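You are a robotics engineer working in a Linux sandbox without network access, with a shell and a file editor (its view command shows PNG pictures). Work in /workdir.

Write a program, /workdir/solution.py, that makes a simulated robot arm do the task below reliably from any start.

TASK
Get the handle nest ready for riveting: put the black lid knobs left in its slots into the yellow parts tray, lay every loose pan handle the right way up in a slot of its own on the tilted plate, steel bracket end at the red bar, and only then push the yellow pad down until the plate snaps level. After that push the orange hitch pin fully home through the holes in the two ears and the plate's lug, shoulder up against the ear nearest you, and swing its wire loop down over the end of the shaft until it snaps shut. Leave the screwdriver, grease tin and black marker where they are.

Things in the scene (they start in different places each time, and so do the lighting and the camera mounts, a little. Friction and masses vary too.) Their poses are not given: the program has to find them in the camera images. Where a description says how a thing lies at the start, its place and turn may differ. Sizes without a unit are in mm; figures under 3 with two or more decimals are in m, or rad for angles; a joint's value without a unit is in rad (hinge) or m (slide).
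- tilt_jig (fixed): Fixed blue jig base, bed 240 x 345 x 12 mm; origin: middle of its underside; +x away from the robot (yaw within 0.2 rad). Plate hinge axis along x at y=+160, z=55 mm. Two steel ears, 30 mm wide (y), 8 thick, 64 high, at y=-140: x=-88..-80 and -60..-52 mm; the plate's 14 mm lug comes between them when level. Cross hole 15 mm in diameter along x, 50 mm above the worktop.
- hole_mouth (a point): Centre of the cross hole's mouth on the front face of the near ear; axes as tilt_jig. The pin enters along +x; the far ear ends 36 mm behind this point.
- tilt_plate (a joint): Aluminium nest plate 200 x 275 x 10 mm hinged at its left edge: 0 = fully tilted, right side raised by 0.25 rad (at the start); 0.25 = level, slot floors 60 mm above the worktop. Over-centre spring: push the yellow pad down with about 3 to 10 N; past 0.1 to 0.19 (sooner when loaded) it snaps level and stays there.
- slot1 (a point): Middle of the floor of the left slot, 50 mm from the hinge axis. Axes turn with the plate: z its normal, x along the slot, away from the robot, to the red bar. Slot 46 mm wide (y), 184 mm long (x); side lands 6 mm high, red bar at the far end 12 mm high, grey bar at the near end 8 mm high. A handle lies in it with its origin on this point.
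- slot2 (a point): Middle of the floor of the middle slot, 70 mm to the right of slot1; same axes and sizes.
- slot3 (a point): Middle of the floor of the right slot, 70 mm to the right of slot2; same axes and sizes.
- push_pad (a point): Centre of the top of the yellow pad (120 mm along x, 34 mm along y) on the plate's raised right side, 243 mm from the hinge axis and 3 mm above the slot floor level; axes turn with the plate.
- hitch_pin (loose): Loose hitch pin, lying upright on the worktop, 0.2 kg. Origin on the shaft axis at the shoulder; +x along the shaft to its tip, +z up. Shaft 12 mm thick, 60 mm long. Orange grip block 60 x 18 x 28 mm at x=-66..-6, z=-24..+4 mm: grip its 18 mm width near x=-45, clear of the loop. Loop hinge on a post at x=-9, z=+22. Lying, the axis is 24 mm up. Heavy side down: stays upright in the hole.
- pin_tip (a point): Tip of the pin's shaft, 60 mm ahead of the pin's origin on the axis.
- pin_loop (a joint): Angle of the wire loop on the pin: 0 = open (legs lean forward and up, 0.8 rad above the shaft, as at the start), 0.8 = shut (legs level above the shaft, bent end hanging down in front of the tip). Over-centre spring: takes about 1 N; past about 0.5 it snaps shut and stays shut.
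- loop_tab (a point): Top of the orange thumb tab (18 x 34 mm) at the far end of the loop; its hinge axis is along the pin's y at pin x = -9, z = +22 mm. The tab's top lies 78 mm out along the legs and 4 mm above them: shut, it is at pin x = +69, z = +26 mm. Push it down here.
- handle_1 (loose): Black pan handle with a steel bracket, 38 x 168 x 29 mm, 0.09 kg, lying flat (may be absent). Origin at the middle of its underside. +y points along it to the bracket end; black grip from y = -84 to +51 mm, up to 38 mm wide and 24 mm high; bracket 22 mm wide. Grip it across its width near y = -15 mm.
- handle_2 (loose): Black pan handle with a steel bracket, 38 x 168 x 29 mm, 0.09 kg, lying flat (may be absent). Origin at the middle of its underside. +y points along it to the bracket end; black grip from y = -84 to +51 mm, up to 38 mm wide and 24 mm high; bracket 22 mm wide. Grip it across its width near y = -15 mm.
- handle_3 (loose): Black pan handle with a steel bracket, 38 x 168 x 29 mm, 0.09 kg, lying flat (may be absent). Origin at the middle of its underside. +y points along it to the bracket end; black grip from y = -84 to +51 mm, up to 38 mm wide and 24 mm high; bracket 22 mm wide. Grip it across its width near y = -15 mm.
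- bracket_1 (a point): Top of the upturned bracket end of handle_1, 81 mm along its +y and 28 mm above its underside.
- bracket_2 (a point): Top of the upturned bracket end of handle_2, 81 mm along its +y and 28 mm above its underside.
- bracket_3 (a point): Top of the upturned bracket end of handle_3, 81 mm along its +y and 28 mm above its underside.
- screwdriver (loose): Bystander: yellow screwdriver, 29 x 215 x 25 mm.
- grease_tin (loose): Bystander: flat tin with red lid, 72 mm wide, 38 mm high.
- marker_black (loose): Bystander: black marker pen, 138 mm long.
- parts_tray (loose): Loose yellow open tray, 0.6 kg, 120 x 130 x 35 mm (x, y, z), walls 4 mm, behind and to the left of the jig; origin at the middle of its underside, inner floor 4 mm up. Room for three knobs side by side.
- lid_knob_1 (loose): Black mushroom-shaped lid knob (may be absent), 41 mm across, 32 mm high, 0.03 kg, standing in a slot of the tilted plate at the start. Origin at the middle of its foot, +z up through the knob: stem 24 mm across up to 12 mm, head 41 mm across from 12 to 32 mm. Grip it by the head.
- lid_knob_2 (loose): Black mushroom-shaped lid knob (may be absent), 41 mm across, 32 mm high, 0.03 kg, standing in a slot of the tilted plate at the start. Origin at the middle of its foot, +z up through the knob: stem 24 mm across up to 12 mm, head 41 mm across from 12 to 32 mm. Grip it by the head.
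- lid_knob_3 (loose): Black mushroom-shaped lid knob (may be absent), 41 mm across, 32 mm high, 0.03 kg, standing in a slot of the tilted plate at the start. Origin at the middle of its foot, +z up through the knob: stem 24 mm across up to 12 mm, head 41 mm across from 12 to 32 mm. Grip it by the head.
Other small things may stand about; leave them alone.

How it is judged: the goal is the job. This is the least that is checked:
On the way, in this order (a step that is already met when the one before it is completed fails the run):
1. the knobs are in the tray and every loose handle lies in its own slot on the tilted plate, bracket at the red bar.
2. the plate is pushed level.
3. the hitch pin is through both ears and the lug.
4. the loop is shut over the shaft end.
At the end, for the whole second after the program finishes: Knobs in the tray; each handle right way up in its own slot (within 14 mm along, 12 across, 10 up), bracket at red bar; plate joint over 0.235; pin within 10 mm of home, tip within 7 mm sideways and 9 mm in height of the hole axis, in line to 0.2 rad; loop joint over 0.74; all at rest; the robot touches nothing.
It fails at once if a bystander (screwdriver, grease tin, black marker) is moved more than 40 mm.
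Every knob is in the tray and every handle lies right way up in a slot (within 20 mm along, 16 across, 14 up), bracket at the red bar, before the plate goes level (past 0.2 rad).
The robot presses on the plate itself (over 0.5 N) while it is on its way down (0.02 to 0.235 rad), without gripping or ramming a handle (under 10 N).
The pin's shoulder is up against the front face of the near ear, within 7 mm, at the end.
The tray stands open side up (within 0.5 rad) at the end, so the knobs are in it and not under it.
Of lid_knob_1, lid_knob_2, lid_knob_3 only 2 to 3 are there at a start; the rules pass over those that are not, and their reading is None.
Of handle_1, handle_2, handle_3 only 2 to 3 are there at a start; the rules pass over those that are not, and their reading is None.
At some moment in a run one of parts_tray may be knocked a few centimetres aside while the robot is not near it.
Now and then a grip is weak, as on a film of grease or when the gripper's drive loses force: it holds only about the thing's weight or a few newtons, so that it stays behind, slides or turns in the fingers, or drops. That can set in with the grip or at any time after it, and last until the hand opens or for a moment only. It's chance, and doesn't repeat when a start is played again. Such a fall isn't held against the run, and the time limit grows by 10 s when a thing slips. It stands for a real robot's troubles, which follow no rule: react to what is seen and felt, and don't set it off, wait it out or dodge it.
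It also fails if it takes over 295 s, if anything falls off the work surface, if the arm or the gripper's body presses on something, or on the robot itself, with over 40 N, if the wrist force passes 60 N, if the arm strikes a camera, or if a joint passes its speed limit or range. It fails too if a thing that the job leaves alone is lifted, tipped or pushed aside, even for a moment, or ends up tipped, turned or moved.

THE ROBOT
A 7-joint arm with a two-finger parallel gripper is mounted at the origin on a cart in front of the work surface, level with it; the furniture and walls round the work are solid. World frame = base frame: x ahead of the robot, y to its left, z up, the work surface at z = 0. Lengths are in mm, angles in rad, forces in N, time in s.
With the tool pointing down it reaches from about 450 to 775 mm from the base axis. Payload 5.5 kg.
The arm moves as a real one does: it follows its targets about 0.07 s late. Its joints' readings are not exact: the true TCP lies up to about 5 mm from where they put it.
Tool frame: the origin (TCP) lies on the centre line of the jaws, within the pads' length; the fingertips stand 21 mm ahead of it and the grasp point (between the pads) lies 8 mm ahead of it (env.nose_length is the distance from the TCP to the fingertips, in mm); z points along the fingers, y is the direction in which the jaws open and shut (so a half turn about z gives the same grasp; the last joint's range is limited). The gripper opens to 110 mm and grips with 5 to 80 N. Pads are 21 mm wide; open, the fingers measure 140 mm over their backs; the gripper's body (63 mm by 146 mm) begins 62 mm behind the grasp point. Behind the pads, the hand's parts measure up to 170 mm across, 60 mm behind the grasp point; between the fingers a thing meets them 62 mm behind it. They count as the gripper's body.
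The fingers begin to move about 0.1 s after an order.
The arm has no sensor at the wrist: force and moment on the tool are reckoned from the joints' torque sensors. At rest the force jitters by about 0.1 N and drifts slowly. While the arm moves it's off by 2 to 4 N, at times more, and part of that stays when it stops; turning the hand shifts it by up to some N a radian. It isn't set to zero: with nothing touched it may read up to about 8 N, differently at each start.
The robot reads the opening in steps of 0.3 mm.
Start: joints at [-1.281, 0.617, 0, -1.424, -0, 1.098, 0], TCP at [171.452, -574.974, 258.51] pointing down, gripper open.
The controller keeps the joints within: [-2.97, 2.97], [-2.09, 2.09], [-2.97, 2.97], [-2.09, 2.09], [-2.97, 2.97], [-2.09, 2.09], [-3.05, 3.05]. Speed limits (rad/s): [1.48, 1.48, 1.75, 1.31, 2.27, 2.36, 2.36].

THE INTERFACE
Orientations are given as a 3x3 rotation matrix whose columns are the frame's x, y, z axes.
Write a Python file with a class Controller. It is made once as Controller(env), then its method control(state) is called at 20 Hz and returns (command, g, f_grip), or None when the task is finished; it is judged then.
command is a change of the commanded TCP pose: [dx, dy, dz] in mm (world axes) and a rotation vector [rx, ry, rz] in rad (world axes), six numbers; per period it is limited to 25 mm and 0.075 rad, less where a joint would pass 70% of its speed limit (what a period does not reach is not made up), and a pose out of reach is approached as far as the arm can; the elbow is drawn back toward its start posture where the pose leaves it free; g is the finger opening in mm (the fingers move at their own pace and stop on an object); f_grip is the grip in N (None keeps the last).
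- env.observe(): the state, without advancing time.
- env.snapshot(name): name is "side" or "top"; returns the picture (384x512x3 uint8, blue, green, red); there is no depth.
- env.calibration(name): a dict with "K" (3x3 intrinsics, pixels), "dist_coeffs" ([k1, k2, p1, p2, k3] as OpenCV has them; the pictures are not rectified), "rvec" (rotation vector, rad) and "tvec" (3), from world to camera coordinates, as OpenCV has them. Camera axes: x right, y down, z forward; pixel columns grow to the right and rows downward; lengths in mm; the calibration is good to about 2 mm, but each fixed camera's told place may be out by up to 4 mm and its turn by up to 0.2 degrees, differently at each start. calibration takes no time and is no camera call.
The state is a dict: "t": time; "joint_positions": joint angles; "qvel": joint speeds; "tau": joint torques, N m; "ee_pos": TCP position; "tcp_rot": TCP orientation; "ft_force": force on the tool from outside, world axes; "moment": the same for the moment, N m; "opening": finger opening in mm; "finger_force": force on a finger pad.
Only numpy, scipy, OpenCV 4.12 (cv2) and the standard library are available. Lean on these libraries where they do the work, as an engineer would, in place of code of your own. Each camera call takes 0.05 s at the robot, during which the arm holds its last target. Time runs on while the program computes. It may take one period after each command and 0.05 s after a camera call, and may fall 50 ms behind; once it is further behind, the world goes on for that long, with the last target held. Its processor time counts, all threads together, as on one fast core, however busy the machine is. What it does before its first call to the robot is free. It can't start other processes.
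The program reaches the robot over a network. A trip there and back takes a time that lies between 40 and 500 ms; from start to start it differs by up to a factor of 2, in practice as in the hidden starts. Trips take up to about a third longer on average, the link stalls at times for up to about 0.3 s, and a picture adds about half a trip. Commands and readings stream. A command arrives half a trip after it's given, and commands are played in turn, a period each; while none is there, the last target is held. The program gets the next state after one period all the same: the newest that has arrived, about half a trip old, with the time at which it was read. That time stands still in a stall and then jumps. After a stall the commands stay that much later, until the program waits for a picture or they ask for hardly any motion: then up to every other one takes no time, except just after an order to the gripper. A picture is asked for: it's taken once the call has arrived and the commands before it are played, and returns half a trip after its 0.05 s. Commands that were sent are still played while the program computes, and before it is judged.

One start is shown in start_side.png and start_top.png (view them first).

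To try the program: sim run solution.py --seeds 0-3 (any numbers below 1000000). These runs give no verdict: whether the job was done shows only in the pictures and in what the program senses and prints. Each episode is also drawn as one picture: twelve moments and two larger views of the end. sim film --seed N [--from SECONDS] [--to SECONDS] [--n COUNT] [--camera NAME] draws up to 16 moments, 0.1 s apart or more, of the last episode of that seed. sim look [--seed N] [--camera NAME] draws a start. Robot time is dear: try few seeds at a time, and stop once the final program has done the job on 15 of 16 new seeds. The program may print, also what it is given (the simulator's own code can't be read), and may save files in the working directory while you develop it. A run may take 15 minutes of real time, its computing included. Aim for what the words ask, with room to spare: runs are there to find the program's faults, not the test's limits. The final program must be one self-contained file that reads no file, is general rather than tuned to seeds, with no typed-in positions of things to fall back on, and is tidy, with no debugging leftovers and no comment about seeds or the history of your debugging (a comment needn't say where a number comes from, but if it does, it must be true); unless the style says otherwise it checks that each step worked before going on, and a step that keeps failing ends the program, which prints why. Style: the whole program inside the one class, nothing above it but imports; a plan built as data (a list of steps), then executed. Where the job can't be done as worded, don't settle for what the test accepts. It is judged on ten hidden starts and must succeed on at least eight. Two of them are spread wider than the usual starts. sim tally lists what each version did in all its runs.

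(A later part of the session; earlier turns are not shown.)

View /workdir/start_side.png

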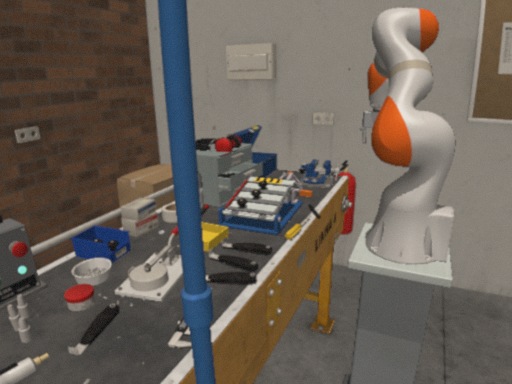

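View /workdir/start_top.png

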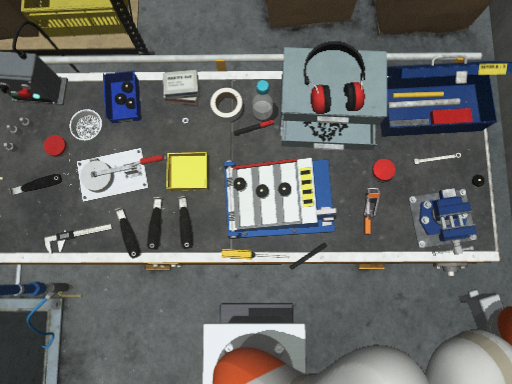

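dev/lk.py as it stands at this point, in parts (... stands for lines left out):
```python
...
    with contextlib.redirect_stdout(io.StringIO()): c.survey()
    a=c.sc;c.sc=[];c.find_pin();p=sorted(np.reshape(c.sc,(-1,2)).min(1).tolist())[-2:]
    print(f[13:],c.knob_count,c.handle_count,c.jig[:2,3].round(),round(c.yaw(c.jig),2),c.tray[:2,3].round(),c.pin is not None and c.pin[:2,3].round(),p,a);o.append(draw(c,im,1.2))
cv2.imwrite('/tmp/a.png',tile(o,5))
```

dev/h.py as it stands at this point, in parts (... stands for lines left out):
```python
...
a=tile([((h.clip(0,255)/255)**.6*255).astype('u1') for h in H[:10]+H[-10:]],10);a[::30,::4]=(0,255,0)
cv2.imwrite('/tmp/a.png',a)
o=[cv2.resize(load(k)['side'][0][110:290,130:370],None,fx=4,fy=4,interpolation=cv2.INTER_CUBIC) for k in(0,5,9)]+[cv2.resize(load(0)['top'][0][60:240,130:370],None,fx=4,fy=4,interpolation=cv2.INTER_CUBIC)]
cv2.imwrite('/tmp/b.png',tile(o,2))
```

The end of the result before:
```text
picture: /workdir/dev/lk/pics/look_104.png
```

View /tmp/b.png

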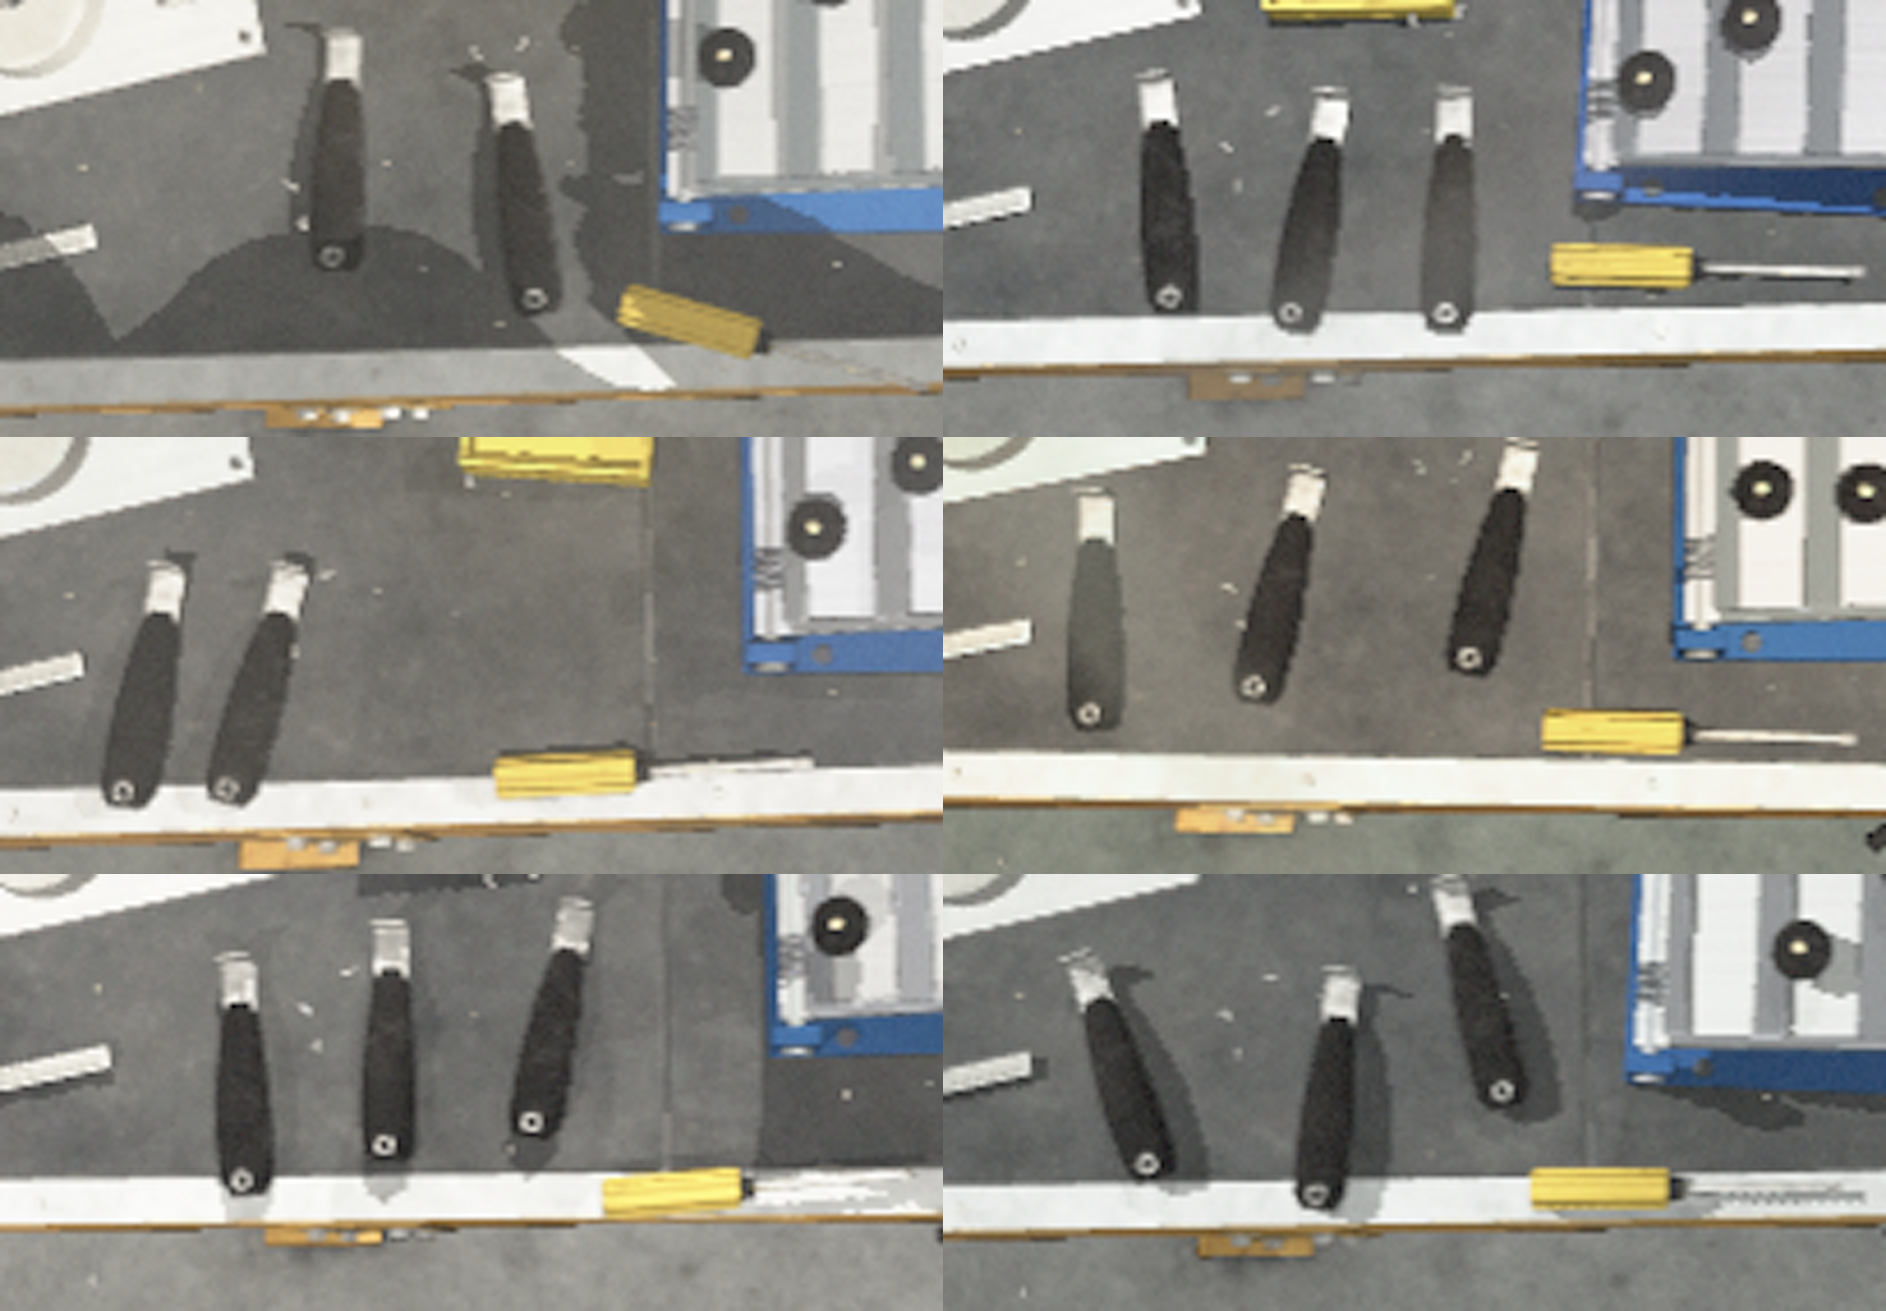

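```bash
cd /workdir/dev; cp ../solution.py v1.py; python3 - <<'E'
from ed import *
fn('find_parts','''    def find_parts(self):
        self.find_tray()
        if self.tray is None:
            raise self.GiveUp("the tray is not in the picture")
        self.find_handles()
        self.find_knobs()
''')
rep('value=value, white=white,','value=value, white=white, light=100 * np.log(picture.mean(axis=2) + 20),')
rep('(np.minimum(red, green) > 1.45 * blue + 10)','(np.minimum(red, green) > 1.15 * blue + 25)')
fn('find_handles','''    def find_handles(self):
        """A handle is a bright eyelet at one end of a black grip, with steel at the other.

        Only local contrast counts: glare can make black as pale as the worktop, and shadow the reverse.
        """
        side = np.array([(42, 11, 12), (0, 17, 12), (-30, 19, 12), (-60, 17, 12)])
        turn = np.linspace(0, 2 * np.pi, 13)
        eyelet = self.edges("light", self.EYELET + 7 * np.c_[np.cos(turn), np.sin(turn), 0 * turn], 2.0)
        sides = [self.edges("light", side[::-1], 0.5), self.edges("light", side * (1, -1, 1), 0.5)]
        neck = self.edges("light", [(51, 8, 10), (51, -8, 10)])
        bracket = self.edges("light", [(54, -11, 6), (76, -11, 6), (76, 11, 6), (54, 11, 6)])
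        model = [eyelet, *sides, neck, bracket]
        grip = np.array([(x, y * (10 - max(x, 0) / 8), 18) for x in range(-56, 42, 8) for y in (-1, 0, 1)])
        steel = [(x, 0, 6) for x in (56, 62, 68)]
        headings = [self.frame(yaw=yaw) @ self.frame(*np.negative(self.EYELET))
                    for yaw in np.radians(np.arange(0, 360, 3))]
        fans = np.array([self.to_world(heading, [*steel, *grip]) for heading in headings])

        def likeness(handle):
            """The weakest of the cues, each scaled to pass at 1."""
            cues = (eyelet, 20), (neck, 25), (sides[0], 4), (sides[1], 4)
            return min(np.percentile(self.contrast(part, handle), 25) / least for part, least in cues)

        found = []
        for pixel in self.bright_spots():
            point, support = self.on_support(pixel, self.EYELET[2])
            pivot = support @ self.frame(*self.to_local(support, point))
            light = self.sample("light", self.to_world(pivot, fans))
            plausible = np.flatnonzero(light[:, :3].mean(axis=1) > light[:, 3:].max(axis=1) + 40)
            if not len(plausible):
                continue
            handle = max((pivot @ headings[i] for i in plausible),
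                         key=lambda h: min(np.median(self.contrast(part, h)) for part in sides))
            if not self.in_reach(handle[:3, 3]) or self.match(sides, handle) < 2:
                continue
            for _ in range(3):
                handle = self.resting(handle)
                seen = self.on_plane(pixel, handle @ self.frame(*self.EYELET))
                handle[:3, 3] += seen - self.to_world(handle, self.EYELET)
            found.append(self.fit(model, handle))
        self.handles = []
        for handle in sorted(found, key=likeness, reverse=True):
            points = self.to_world(handle, grip)
            if likeness(handle) > 1 and all(self.over_handle(other, points).mean() < 0.5 for other in self.handles):
                self.handles.append(handle)

    def bright_spots(self):
        """The pixels of eyelet-sized spots that are brighter than most of their surroundings."""
        light = self.maps["light"]
        spots = cv2.GaussianBlur(light, (0, 0), 1.6) - cv2.GaussianBlur(light, (0, 0), 2.2)
        ring = np.abs(np.hypot(*np.mgrid[-4:5, -4:5]) - 3.5) < 0.6
        rise = cv2.blur(light, (3, 3)) - ndimage.percentile_filter(light, 65, footprint=ring)
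        return np.argwhere((spots == ndimage.maximum_filter(spots, 5)) & (rise > 20))[:, ::-1]
''')
fn('match','''    def contrast(self, part, frame):
        colour, pairs, _ = part
        return np.subtract(*self.sample(colour, self.to_world(frame, pairs)))

    def match(self, model, frame):
        """Weighted mean contrast across a model's edges."""
        return np.concatenate([part[2] * self.contrast(part, frame) for part in model]).mean()
''')
fn('find_knobs','''    def find_knobs(self):
        """Black discs on the plate or in the tray; if one is missing, the best new one elsewhere."""
        value = self.maps["value"]
        grey = value - self.maps["white"] < 35
        background = ndimage.grey_closing(value, 31)
        dark = grey & (value < 0.48 * background)
        for highlight in self.blobs(ndimage.binary_fill_holes(dark) & ~dark, 1):
            dark[highlight[:, 1], highlight[:, 0]] = len(highlight) < 40
        plate = self.mask(self.plate, self.rectangle(-104, 100, -228, 8, self.KNOB_HEAD))
        tray = self.mask(self.tray, self.rectangle(-56, 56, -61, 61, 35)) & ~plate
        free = np.ones_like(dark)
        for handle in self.handles:
            free &= ~self.mask(handle, self.rectangle(-88, 60, -21, 21, 12))
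        found = [disc for disc in self.discs(dark & free & plate, 70) if self.stands_out(disc) > 18]
        found += self.discs(ndimage.binary_opening(dark & free & tray), 35)  # these may overlap
        if len(found) < self.knob_count:
            new = ndimage.binary_fill_holes(grey & (value < 0.75 * np.minimum(self.first_value, background)))
            strays = [disc for disc in self.discs(new & free & ~plate & ~tray, 60)
                      if self.in_reach(self.on_plane(disc, np.eye(4)))]
            found += sorted(strays, key=self.stands_out, reverse=True)[:self.knob_count - len(found)]
        self.knobs = [self.on_support(disc, self.KNOB_HEAD)[0] for disc in found]
''')
fn('darkened','''    def stands_out(self, pixel):
        """By how much a knob-sized disc is darker than most of the ring around it."""
        patch = cv2.getRectSubPix(self.maps["light"], (21, 21), tuple(pixel))
        radius = np.hypot(*np.mgrid[-10:11, -10:11])
        return np.percentile(patch[np.abs(radius - 9) < 0.7], 25) - np.median(patch[radius < 5.5])
''')
rep('''    @staticmethod
    def discs(mask, least):''','''    def discs(self, mask, least):''')
fn('discs','''    def discs(self, mask, least):
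        """Covers a mask with knob-sized discs, the blackest first; yields each one's middle pixel."""
        blackness = np.float32(mask / (self.maps["value"] + 20))
        disc = np.float32(np.hypot(*np.mgrid[-6:7, -6:7]) < 6.5)
        rows, columns = np.indices(mask.shape)
        for _ in range(8):
            full = cv2.filter2D(np.float32(blackness > 0), -1, disc) > least
            if not full.any():
                return
            column, row = cv2.minMaxLoc(cv2.filter2D(blackness, -1, disc) * full)[3]
            inside = (rows - row) ** 2 + (columns - column) ** 2 < 7.8 ** 2
            core = inside & (blackness > 0.55 * np.percentile(blackness[inside], 85))
            yield np.array([columns[core].mean(), rows[core].mean()])
            blackness[inside] = 0
''')
save()
E
cat > lk.py <<'E'
from t import *
import glob,io,contextlib,os,re
from multiprocessing import Pool
cv2.setNumThreads(1)
src=open('/workdir/solution.py').read().replace("        self.handles = []\n        for handle in sorted(found","        self.dbg=sorted([round(float(likeness(h)),1) for h in found])[::-1][:5]\n        self.cues=[[round(float(np.percentile(self.contrast(p,h),25))) for p in (eyelet,neck,*sides)] for h in found if likeness(h)>.5]\n        self.handles = []\n        for handle in sorted(found")
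ns={};exec(src,ns);D=ns['Controller']
d=load(0);ref=d['top'][0]
def job(n):
    sift=cv2.SIFT_create();k0,d0=sift.detectAndCompute(ref,None)
    im=cv2.imread(f'lk/pics/look_{n}.png');k1,d1=sift.detectAndCompute(im,None);M=[a for a,b in cv2.BFMatcher().knnMatch(d1,d0,k=2) if a.distance<.75*b.distance and 70<k0[a.trainIdx].pt[1]<270]
    H=cv2.findHomography(np.array([k1[m.queryIdx].pt for m in M]),np.array([k0[m.trainIdx].pt for m in M]),cv2.RANSAC,1.5)[0]
    im=cv2.warpPerspective(im,H,(512,384),flags=cv2.INTER_CUBIC);c=D(Env(d['cal']['top'],im));t=time.process_time()
    with contextlib.redirect_stdout(io.StringIO()): c.survey()
    t=time.process_time()-t;c.find_pin();a=draw(c,im,1.2).copy();cv2.putText(a,str(n),(5,15),0,.5,(0,255,255),2)
    return f'{n} {c.knob_count} {c.handle_count} {c.pin is not None and not c.loop_shut} {t:.1f} {c.dbg} {[round(c.stands_out(c.pixels(k))) for k in c.knobs]} {c.cues if any(.5<x<1.8 for x in c.dbg) else ""}',a
if __name__=='__main__':
    R=Pool(4).map(job,range(5,105));print('\n'.join(r[0] for r in R))
    cv2.imwrite('/tmp/a.png',tile([r[1] for r in R[:50]],5));cv2.imwrite('/tmp/b.png',tile([r[1] for r in R[50:]],5))
E
OMP_NUM_THREADS=1 python3 lk.py; python3 all.py
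```

View /tmp/a.png

View /tmp/b.png

```text
5 3 3 True 0.6 [2.8, 2.8, 2.7, -0.4, -0.6] [69, 99, 68] 
6 3 3 True 0.7 [4.0, 3.3, 2.9, -0.3, -0.3] [113, 121, 27] 
7 3 3 True 0.6 [4.4, 3.9, 3.6, -0.3, -0.4] [121, 114, 136] 
8 2 2 True 0.5 [3.8, 3.6, -0.0, -0.0, -0.2] [120, 120] 
9 2 2 True 0.5 [3.9, 3.3, -0.2, -0.3, -0.4] [114, 110] 
10 2 2 True 0.4 [4.0, 3.1, -0.1, -0.2, -0.7] [126, 116] 
11 2 3 True 0.4 [3.7, 3.7, 3.2, -0.3, -0.4] [97, 119] 
12 3 3 True 0.8 [4.1, 4.1, 4.1, -0.2, -0.4] [122, 113, 111] 
13 2 3 True 0.4 [2.7, 2.6, 2.4, -0.4, -0.8] [112, 75] 
14 3 2 True 0.7 [3.2, 2.5, -0.0, -0.1, -0.1] [131, 122, 128] 
15 2 2 True 0.7 [2.3, 1.6, -0.1, -0.3, -0.3] [78, 73] [[32, 89, 15, 19], [45, 86, 16, 26]]
16 3 2 True 0.7 [4.8, 4.0, -0.2, -0.3, -0.3] [122, 104, 105] 
17 3 3 True 0.5 [2.9, 2.5, 1.9, -0.2, -0.3] [88, 75, 76] 
18 3 3 True 0.8 [3.5, 3.4, 2.2, -0.1, -0.2] [81, 79, 78] 
19 2 3 True 0.8 [3.3, 2.7, 2.6, -0.1, -0.1] [108, 83] 
20 2 3 True 0.6 [4.2, 3.8, 3.8, -0.1, -0.2] [115, 110] 
21 2 2 True 0.4 [4.2, 3.9, -0.2, -0.3, -0.5] [105, 95] 
22 2 2 True 0.4 [4.0, 3.3, -0.3, -0.3, -0.4] [122, 113] 
23 3 3 True 0.5 [3.5, 2.6, 2.5, -0.1, -0.1] [129, 122, 124] 
24 3 2 True 0.4 [1.8, 1.4, -0.1, -0.4, -0.4] [85, 69, 68] [[40, 98, 30, 7], [27, 106, 29, 15]]
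25 3 3 True 0.6 [3.8, 3.3, 1.6, -0.2, -0.3] [110, 93, 91] [[77, 100, 45, 35], [66, 112, 59, 24], [32, 114, 54, 31]]
26 3 2 True 0.5 [3.6, 3.1, -0.4, -0.5, -0.5] [104, 89, 87] 
27 3 3 True 0.5 [3.6, 2.9, 2.8, -0.5, -0.8] [146, 121, 120] 
28 2 3 True 0.5 [2.7, 2.6, 2.5, 0.0, -0.1] [74, 80] 
29 2 3 True 0.4 [4.2, 4.1, 3.7, -0.4, -0.5] [114, 107] 
30 2 3 True 0.5 [4.1, 3.9, 3.9, -0.2, -0.2] [125, 124] 
31 3 2 True 0.4 [2.7, 1.9, -0.0, -0.1, -0.7] [78, 58, 59] 
32 3 3 True 0.5 [3.4, 2.4, 1.7, 0.1, -0.2] [149, 120, 124] [[67, 112, 57, 54], [48, 99, 52, 52], [69, 67, 27, 7]]
33 2 3 True 0.4 [3.9, 3.5, 3.2, -0.1, -0.3] [80, 98] 
34 2 3 True 0.4 [4.1, 4.0, 2.6, -0.2, -0.4] [111, 104] 
35 2 2 True 0.4 [3.4, 2.7, -0.4, -0.4, -0.6] [85, 78] 
36 3 3 True 0.6 [4.0, 3.9, 3.5, -0.2, -0.2] [114, 107, 132] 
37 2 3 True 0.7 [3.5, 2.7, 2.6, -0.1, -0.4] [74, 66] 
38 2 2 True 0.7 [2.7, 2.6, -0.1, -0.1, -0.6] [83, 78] 
39 3 2 True 0.7 [3.7, 3.3, -0.3, -0.3, -0.4] [119, 112, 109] 
40 5 2 True 0.5 [3.7, 3.3, -0.2, -0.6, -0.7] [102, 88, 82, 24, 21] 
41 3 3 True 0.5 [4.4, 4.0, 2.4, -0.5, -0.5] [127, 120, 118] 
42 2 3 True 0.6 [3.4, 3.1, 2.3, -0.2, -0.5] [104, 91] 
43 2 2 True 0.4 [2.6, 2.1, -0.5, -0.5, -0.8] [93, 81] 
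44 2 3 True 0.4 [4.3, 3.9, 3.4, -0.3, -0.4] [126, 125] 
45 2 3 True 0.5 [3.9, 3.8, 3.6, -0.3, -0.3] [108, 103] 
46 3 3 True 0.6 [3.9, 3.8, 3.5, -0.3, -0.4] [117, 115, 111] 
47 4 3 True 0.5 [4.0, 3.7, 2.9, -0.2, -0.5] [130, 115, 115, 21] 
48 3 3 True 0.6 [4.7, 4.0, 3.5, -0.3, -0.5] [128, 123, 119] 
49 3 2 True 0.6 [3.6, 2.7, -0.2, -0.3, -0.4] [87, 84, 83] 
50 2 2 True 0.7 [3.8, 3.2, -0.1, -0.4, -0.5] [106, 119] 
51 2 3 True 0.8 [3.6, 3.5, 3.1, -0.3, -0.4] [120, 109] 
52 2 3 True 0.5 [3.9, 3.4, 1.8, 0.0, -0.2] [137, 110] 
53 2 2 True 0.5 [3.5, 2.5, -0.0, -0.2, -0.3] [118, 123] 
54 3 3 True 0.7 [3.8, 3.2, 2.5, -0.3, -0.3] [77, 75, 73] 
55 3 2 True 0.7 [3.0, 2.2, -0.2, -0.4, -1.5] [108, 83, 81] 
56 3 2 True 0.7 [3.4, 2.8, -0.1, -0.3, -0.4] [107, 103, 99] 
57 3 2 True 0.7 [4.1, 2.2, -0.3, -0.3, -0.6] [142, 138, 133] 
58 3 3 True 0.7 [2.8, 2.8, 2.0, -0.5, -0.5] [76, 70, 68] 
59 2 3 True 0.8 [3.9, 3.6, 2.7, -0.0, -0.1] [121, 109] 
60 2 2 True 0.8 [4.4, 3.3, 0.0, -0.4, -0.4] [144, 129] 
61 2 2 True 0.7 [3.9, 3.5, -0.0, -0.3, -0.4] [91, 83] 
62 3 2 True 0.7 [4.0, 3.8, -0.3, -0.4, -0.7] [125, 135, 116] 
63 2 3 True 0.6 [3.7, 3.7, 3.5, -0.1, -0.2] [118, 131] 
64 2 2 True 0.6 [2.5, 2.4, -0.2, -0.4] [86, 82] 
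65 2 2 True 0.5 [4.5, 3.3, -0.3, -0.3, -0.4] [115, 107] 
66 2 3 True 0.5 [2.4, 2.4, 1.6, -0.1, -0.3] [73, 76] [[48, 85, 14, 23], [61, 68, 10, 20], [32, 91, 15, 25]]
67 3 2 True 0.7 [4.1, 3.3, -0.1, -0.3, -0.5] [130, 137, 121] 
68 2 3 True 0.5 [4.3, 3.7, 3.3, -0.3, -0.3] [142, 111] 
69 3 2 True 0.7 [4.1, 3.3, 0.1, -0.1, -0.2] [129, 120, 133] 
70 3 2 True 0.5 [4.4, 3.3, -0.0, -0.3, -0.3] [135, 102, 52] 
71 3 2 True 0.5 [4.0, 3.1, -0.2, -0.3, -0.4] [112, 113, 108] 
72 3 2 True 0.5 [4.3, 3.6, -0.1, -0.3, -0.8] [125, 120, 117] 
73 2 2 True 0.5 [3.5, 3.0, -0.1, -0.2, -0.3] [81, 78] 
74 2 2 True 0.5 [2.6, 2.6, -0.2, -0.3, -0.5] [75, 70] 
75 2 3 True 0.4 [3.3, 3.3, 2.8, -0.1, -0.2] [83, 91] 
76 3 3 True 0.7 [4.1, 3.9, 3.3, -0.0, -0.2] [129, 121, 117] 
77 2 3 True 0.7 [3.8, 3.5, 3.1, 0.4, 0.1] [112, 102] 
78 3 3 True 0.7 [4.0, 3.6, 3.1, -0.1, -0.6] [113, 107, 139] 
79 3 2 True 0.6 [4.2, 3.2, -1.0, -1.6] [120, 116, 109] 
80 3 2 True 0.8 [3.4, 3.3, -0.0, -0.2, -0.4] [130, 115, 110] 
81 3 2 True 0.6 [3.8, 2.1, -0.1, -0.1, -0.4] [75, 99, 73] 
82 3 3 True 0.8 [3.4, 3.3, 3.3, -0.2, -0.5] [94, 78, 76] 
83 2 3 True 0.8 [3.7, 3.5, 3.3, 1.3, -0.2] [121, 99] [[30, 65, 5, 6], [73, 103, 45, 35], [77, 88, 51, 33], [65, 121, 53, 33]]
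84 2 2 True 0.5 [2.8, 2.7, -0.3, -0.4, -0.6] [87, 80] 
85 2 3 True 0.5 [3.6, 3.5, 2.9, -0.1, -0.4] [94, 91] 
86 3 2 True 0.7 [3.2, 1.8, -0.2, -0.3, -0.3] [83, 105, 77] 
87 3 2 True 0.7 [4.2, 3.3, -0.1, -0.2, -0.4] [139, 122, 121] 
88 2 2 True 0.6 [3.2, 2.9, -0.5, -1.0, -1.3] [101, 65] 
89 3 2 True 0.5 [2.3, 2.0, -0.3, -0.4, -0.6] [67, 69, 64] 
90 3 2 True 0.6 [3.3, 3.1, -0.1, -0.4, -1.0] [115, 105, 104] 
91 2 2 True 0.4 [4.2, 3.9, -0.0, -0.4, -0.7] [159, 136] 
92 3 3 True 0.5 [3.9, 3.6, 3.5, -0.5, -0.6] [106, 98, 97] 
93 2 2 True 0.4 [3.8, 3.7, -0.6, -2.4] [120, 149] 
94 2 3 True 0.5 [4.1, 3.1, 2.6, -0.3, -0.4] [111, 104] 
95 2 2 True 0.7 [3.8, 2.9, 0.9, -0.2, -0.2] [141, 133] [[63, 73, 51, 30], [50, 109, 54, 3], [85, 95, 53, 15]]
96 2 3 True 0.7 [4.6, 3.8, 3.2, -0.1, -0.2] [120, 120] 
97 3 2 True 0.7 [4.2, 3.4, -0.2, -0.6, -0.8] [129, 123, 122] 
98 3 2 True 0.4 [3.6, 1.6, -0.2, -0.5, -2.9] [106, 103, 100] [[73, 90, 42, 28], [31, 101, 43, 19]]
99 3 2 True 0.4 [3.1, 2.7, -0.2, -0.5, -0.6] [94, 81, 87] 
100 3 2 True 0.4 [4.2, 4.1, 0.0, -0.3, -0.6] [115, 114, 107] 
101 3 2 True 0.4 [2.9, 2.2, -0.1, -0.3, -0.3] [77, 72, 71] 
102 2 2 True 0.4 [3.7, 1.9, -0.3, -0.3, -0.4] [94, 96] 
103 2 2 True 0.6 [3.1, 2.6, -0.3, -0.4, -0.5] [130, 119] 
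104 2 3 True 0.6 [3.7, 3.2, 3.1, -0.6, -1.4] [126, 116] 
16445.pkl 0/3,0/3 0/3,0/3 1/3,0/3 2/3,0/3 3/3,0/3 3/3,0/3 3/3,1/3 3/3,2/3 3/3,3/3 3/3,3/3Lp 3/3,3/3Lp 3/3,3/3LpH 3/3,3/3LpHS
17006.pkl 0/3,0/2 0/3,0/2 0/3,0/2 1/3,0/2 2/3,0/2 3/3,0/2 3/3,1/2 3/3,2/2 3/3,2/2Lp 3/3,2/2Lp 3/3,2/2LpH 3/3,2/2LpHS
20366.pkl 0/2,0/3 0/2,0/3 1/2,0/3 2/2,0/3 2/2,1/3 2/2,2/3 2/2,3/3 2/2,3/3Lp
22277.pkl 0/3,0/2 0/3,0/2 1/3,0/2 2/3,0/2 3/3,0/2 3/3,1/2 3/3,2/2 3/3,2/2Lp
24310.pkl 0/2,0/2 1/2,0/2 2/2,0/2 2/2,0/1 2/2,1/1 2/2,1/1 2/2,1/1 2/2,1/1 2/2,1/1 2/2,1/1
29474.pkl 0/2,0/2 0/2,0/2 0/2,0/2 1/2,0/2 2/2,0/2 2/2,0/2 2/2,1/2 2/2,2/2 2/2,2/2Lp 2/2,2/2Lp 2/2,2/2LpH 2/2,2/2LpHS
29976.pkl 0/3,0/2 0/3,0/2 1/3,0/2 2/3,0/2 3/3,0/2 3/3,1/2 3/3,2/2 3/3,2/2Lp 3/3,2/2Lp 3/3,2/2LpH 3/3,2/2LpHS
32203.pkl 0/3,0/2 0/3,0/2 1/3,0/2 2/3,0/2 3/3,0/2 3/3,0/1 3/3,1/1 3/3,1/1 3/3,1/1 3/3,1/1 3/3,1/1 3/3,1/1
38323.pkl 0/2,0/2 0/2,0/2 1/2,0/2 2/2,0/2 2/2,1/2 2/2,2/2 2/2,2/2Lp 2/2,2/2LpH 2/2,2/2LpH 2/2,2/2LpH 2/2,2/2LpH 2/2,2/2LpH
40468.pkl 0/2,0/3 0/2,0/3 1/2,0/3 2/2,0/3 2/2,0/3 2/2,1/3 2/2,2/3 2/2,3/3 2/2,3/3Lp 2/2,3/3L
44151.pkl 0/3,0/2 1/3,0/2 2/3,0/2 3/3,0/2 3/3,1/2 3/3,2/2 3/3,2/2Lp 3/3,2/2LpH 3/3,2/2LpHS
7569.pkl 0/2,0/2 0/2,0/2 1/2,0/2 2/2,0/2 2/2,1/2 2/2,2/2 2/2,2/2Lp 2/2,2/2LpH 2/2,2/2LpH 2/2,2/2LpH 2/2,2/2LpH 2/2,2/2LpH
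```

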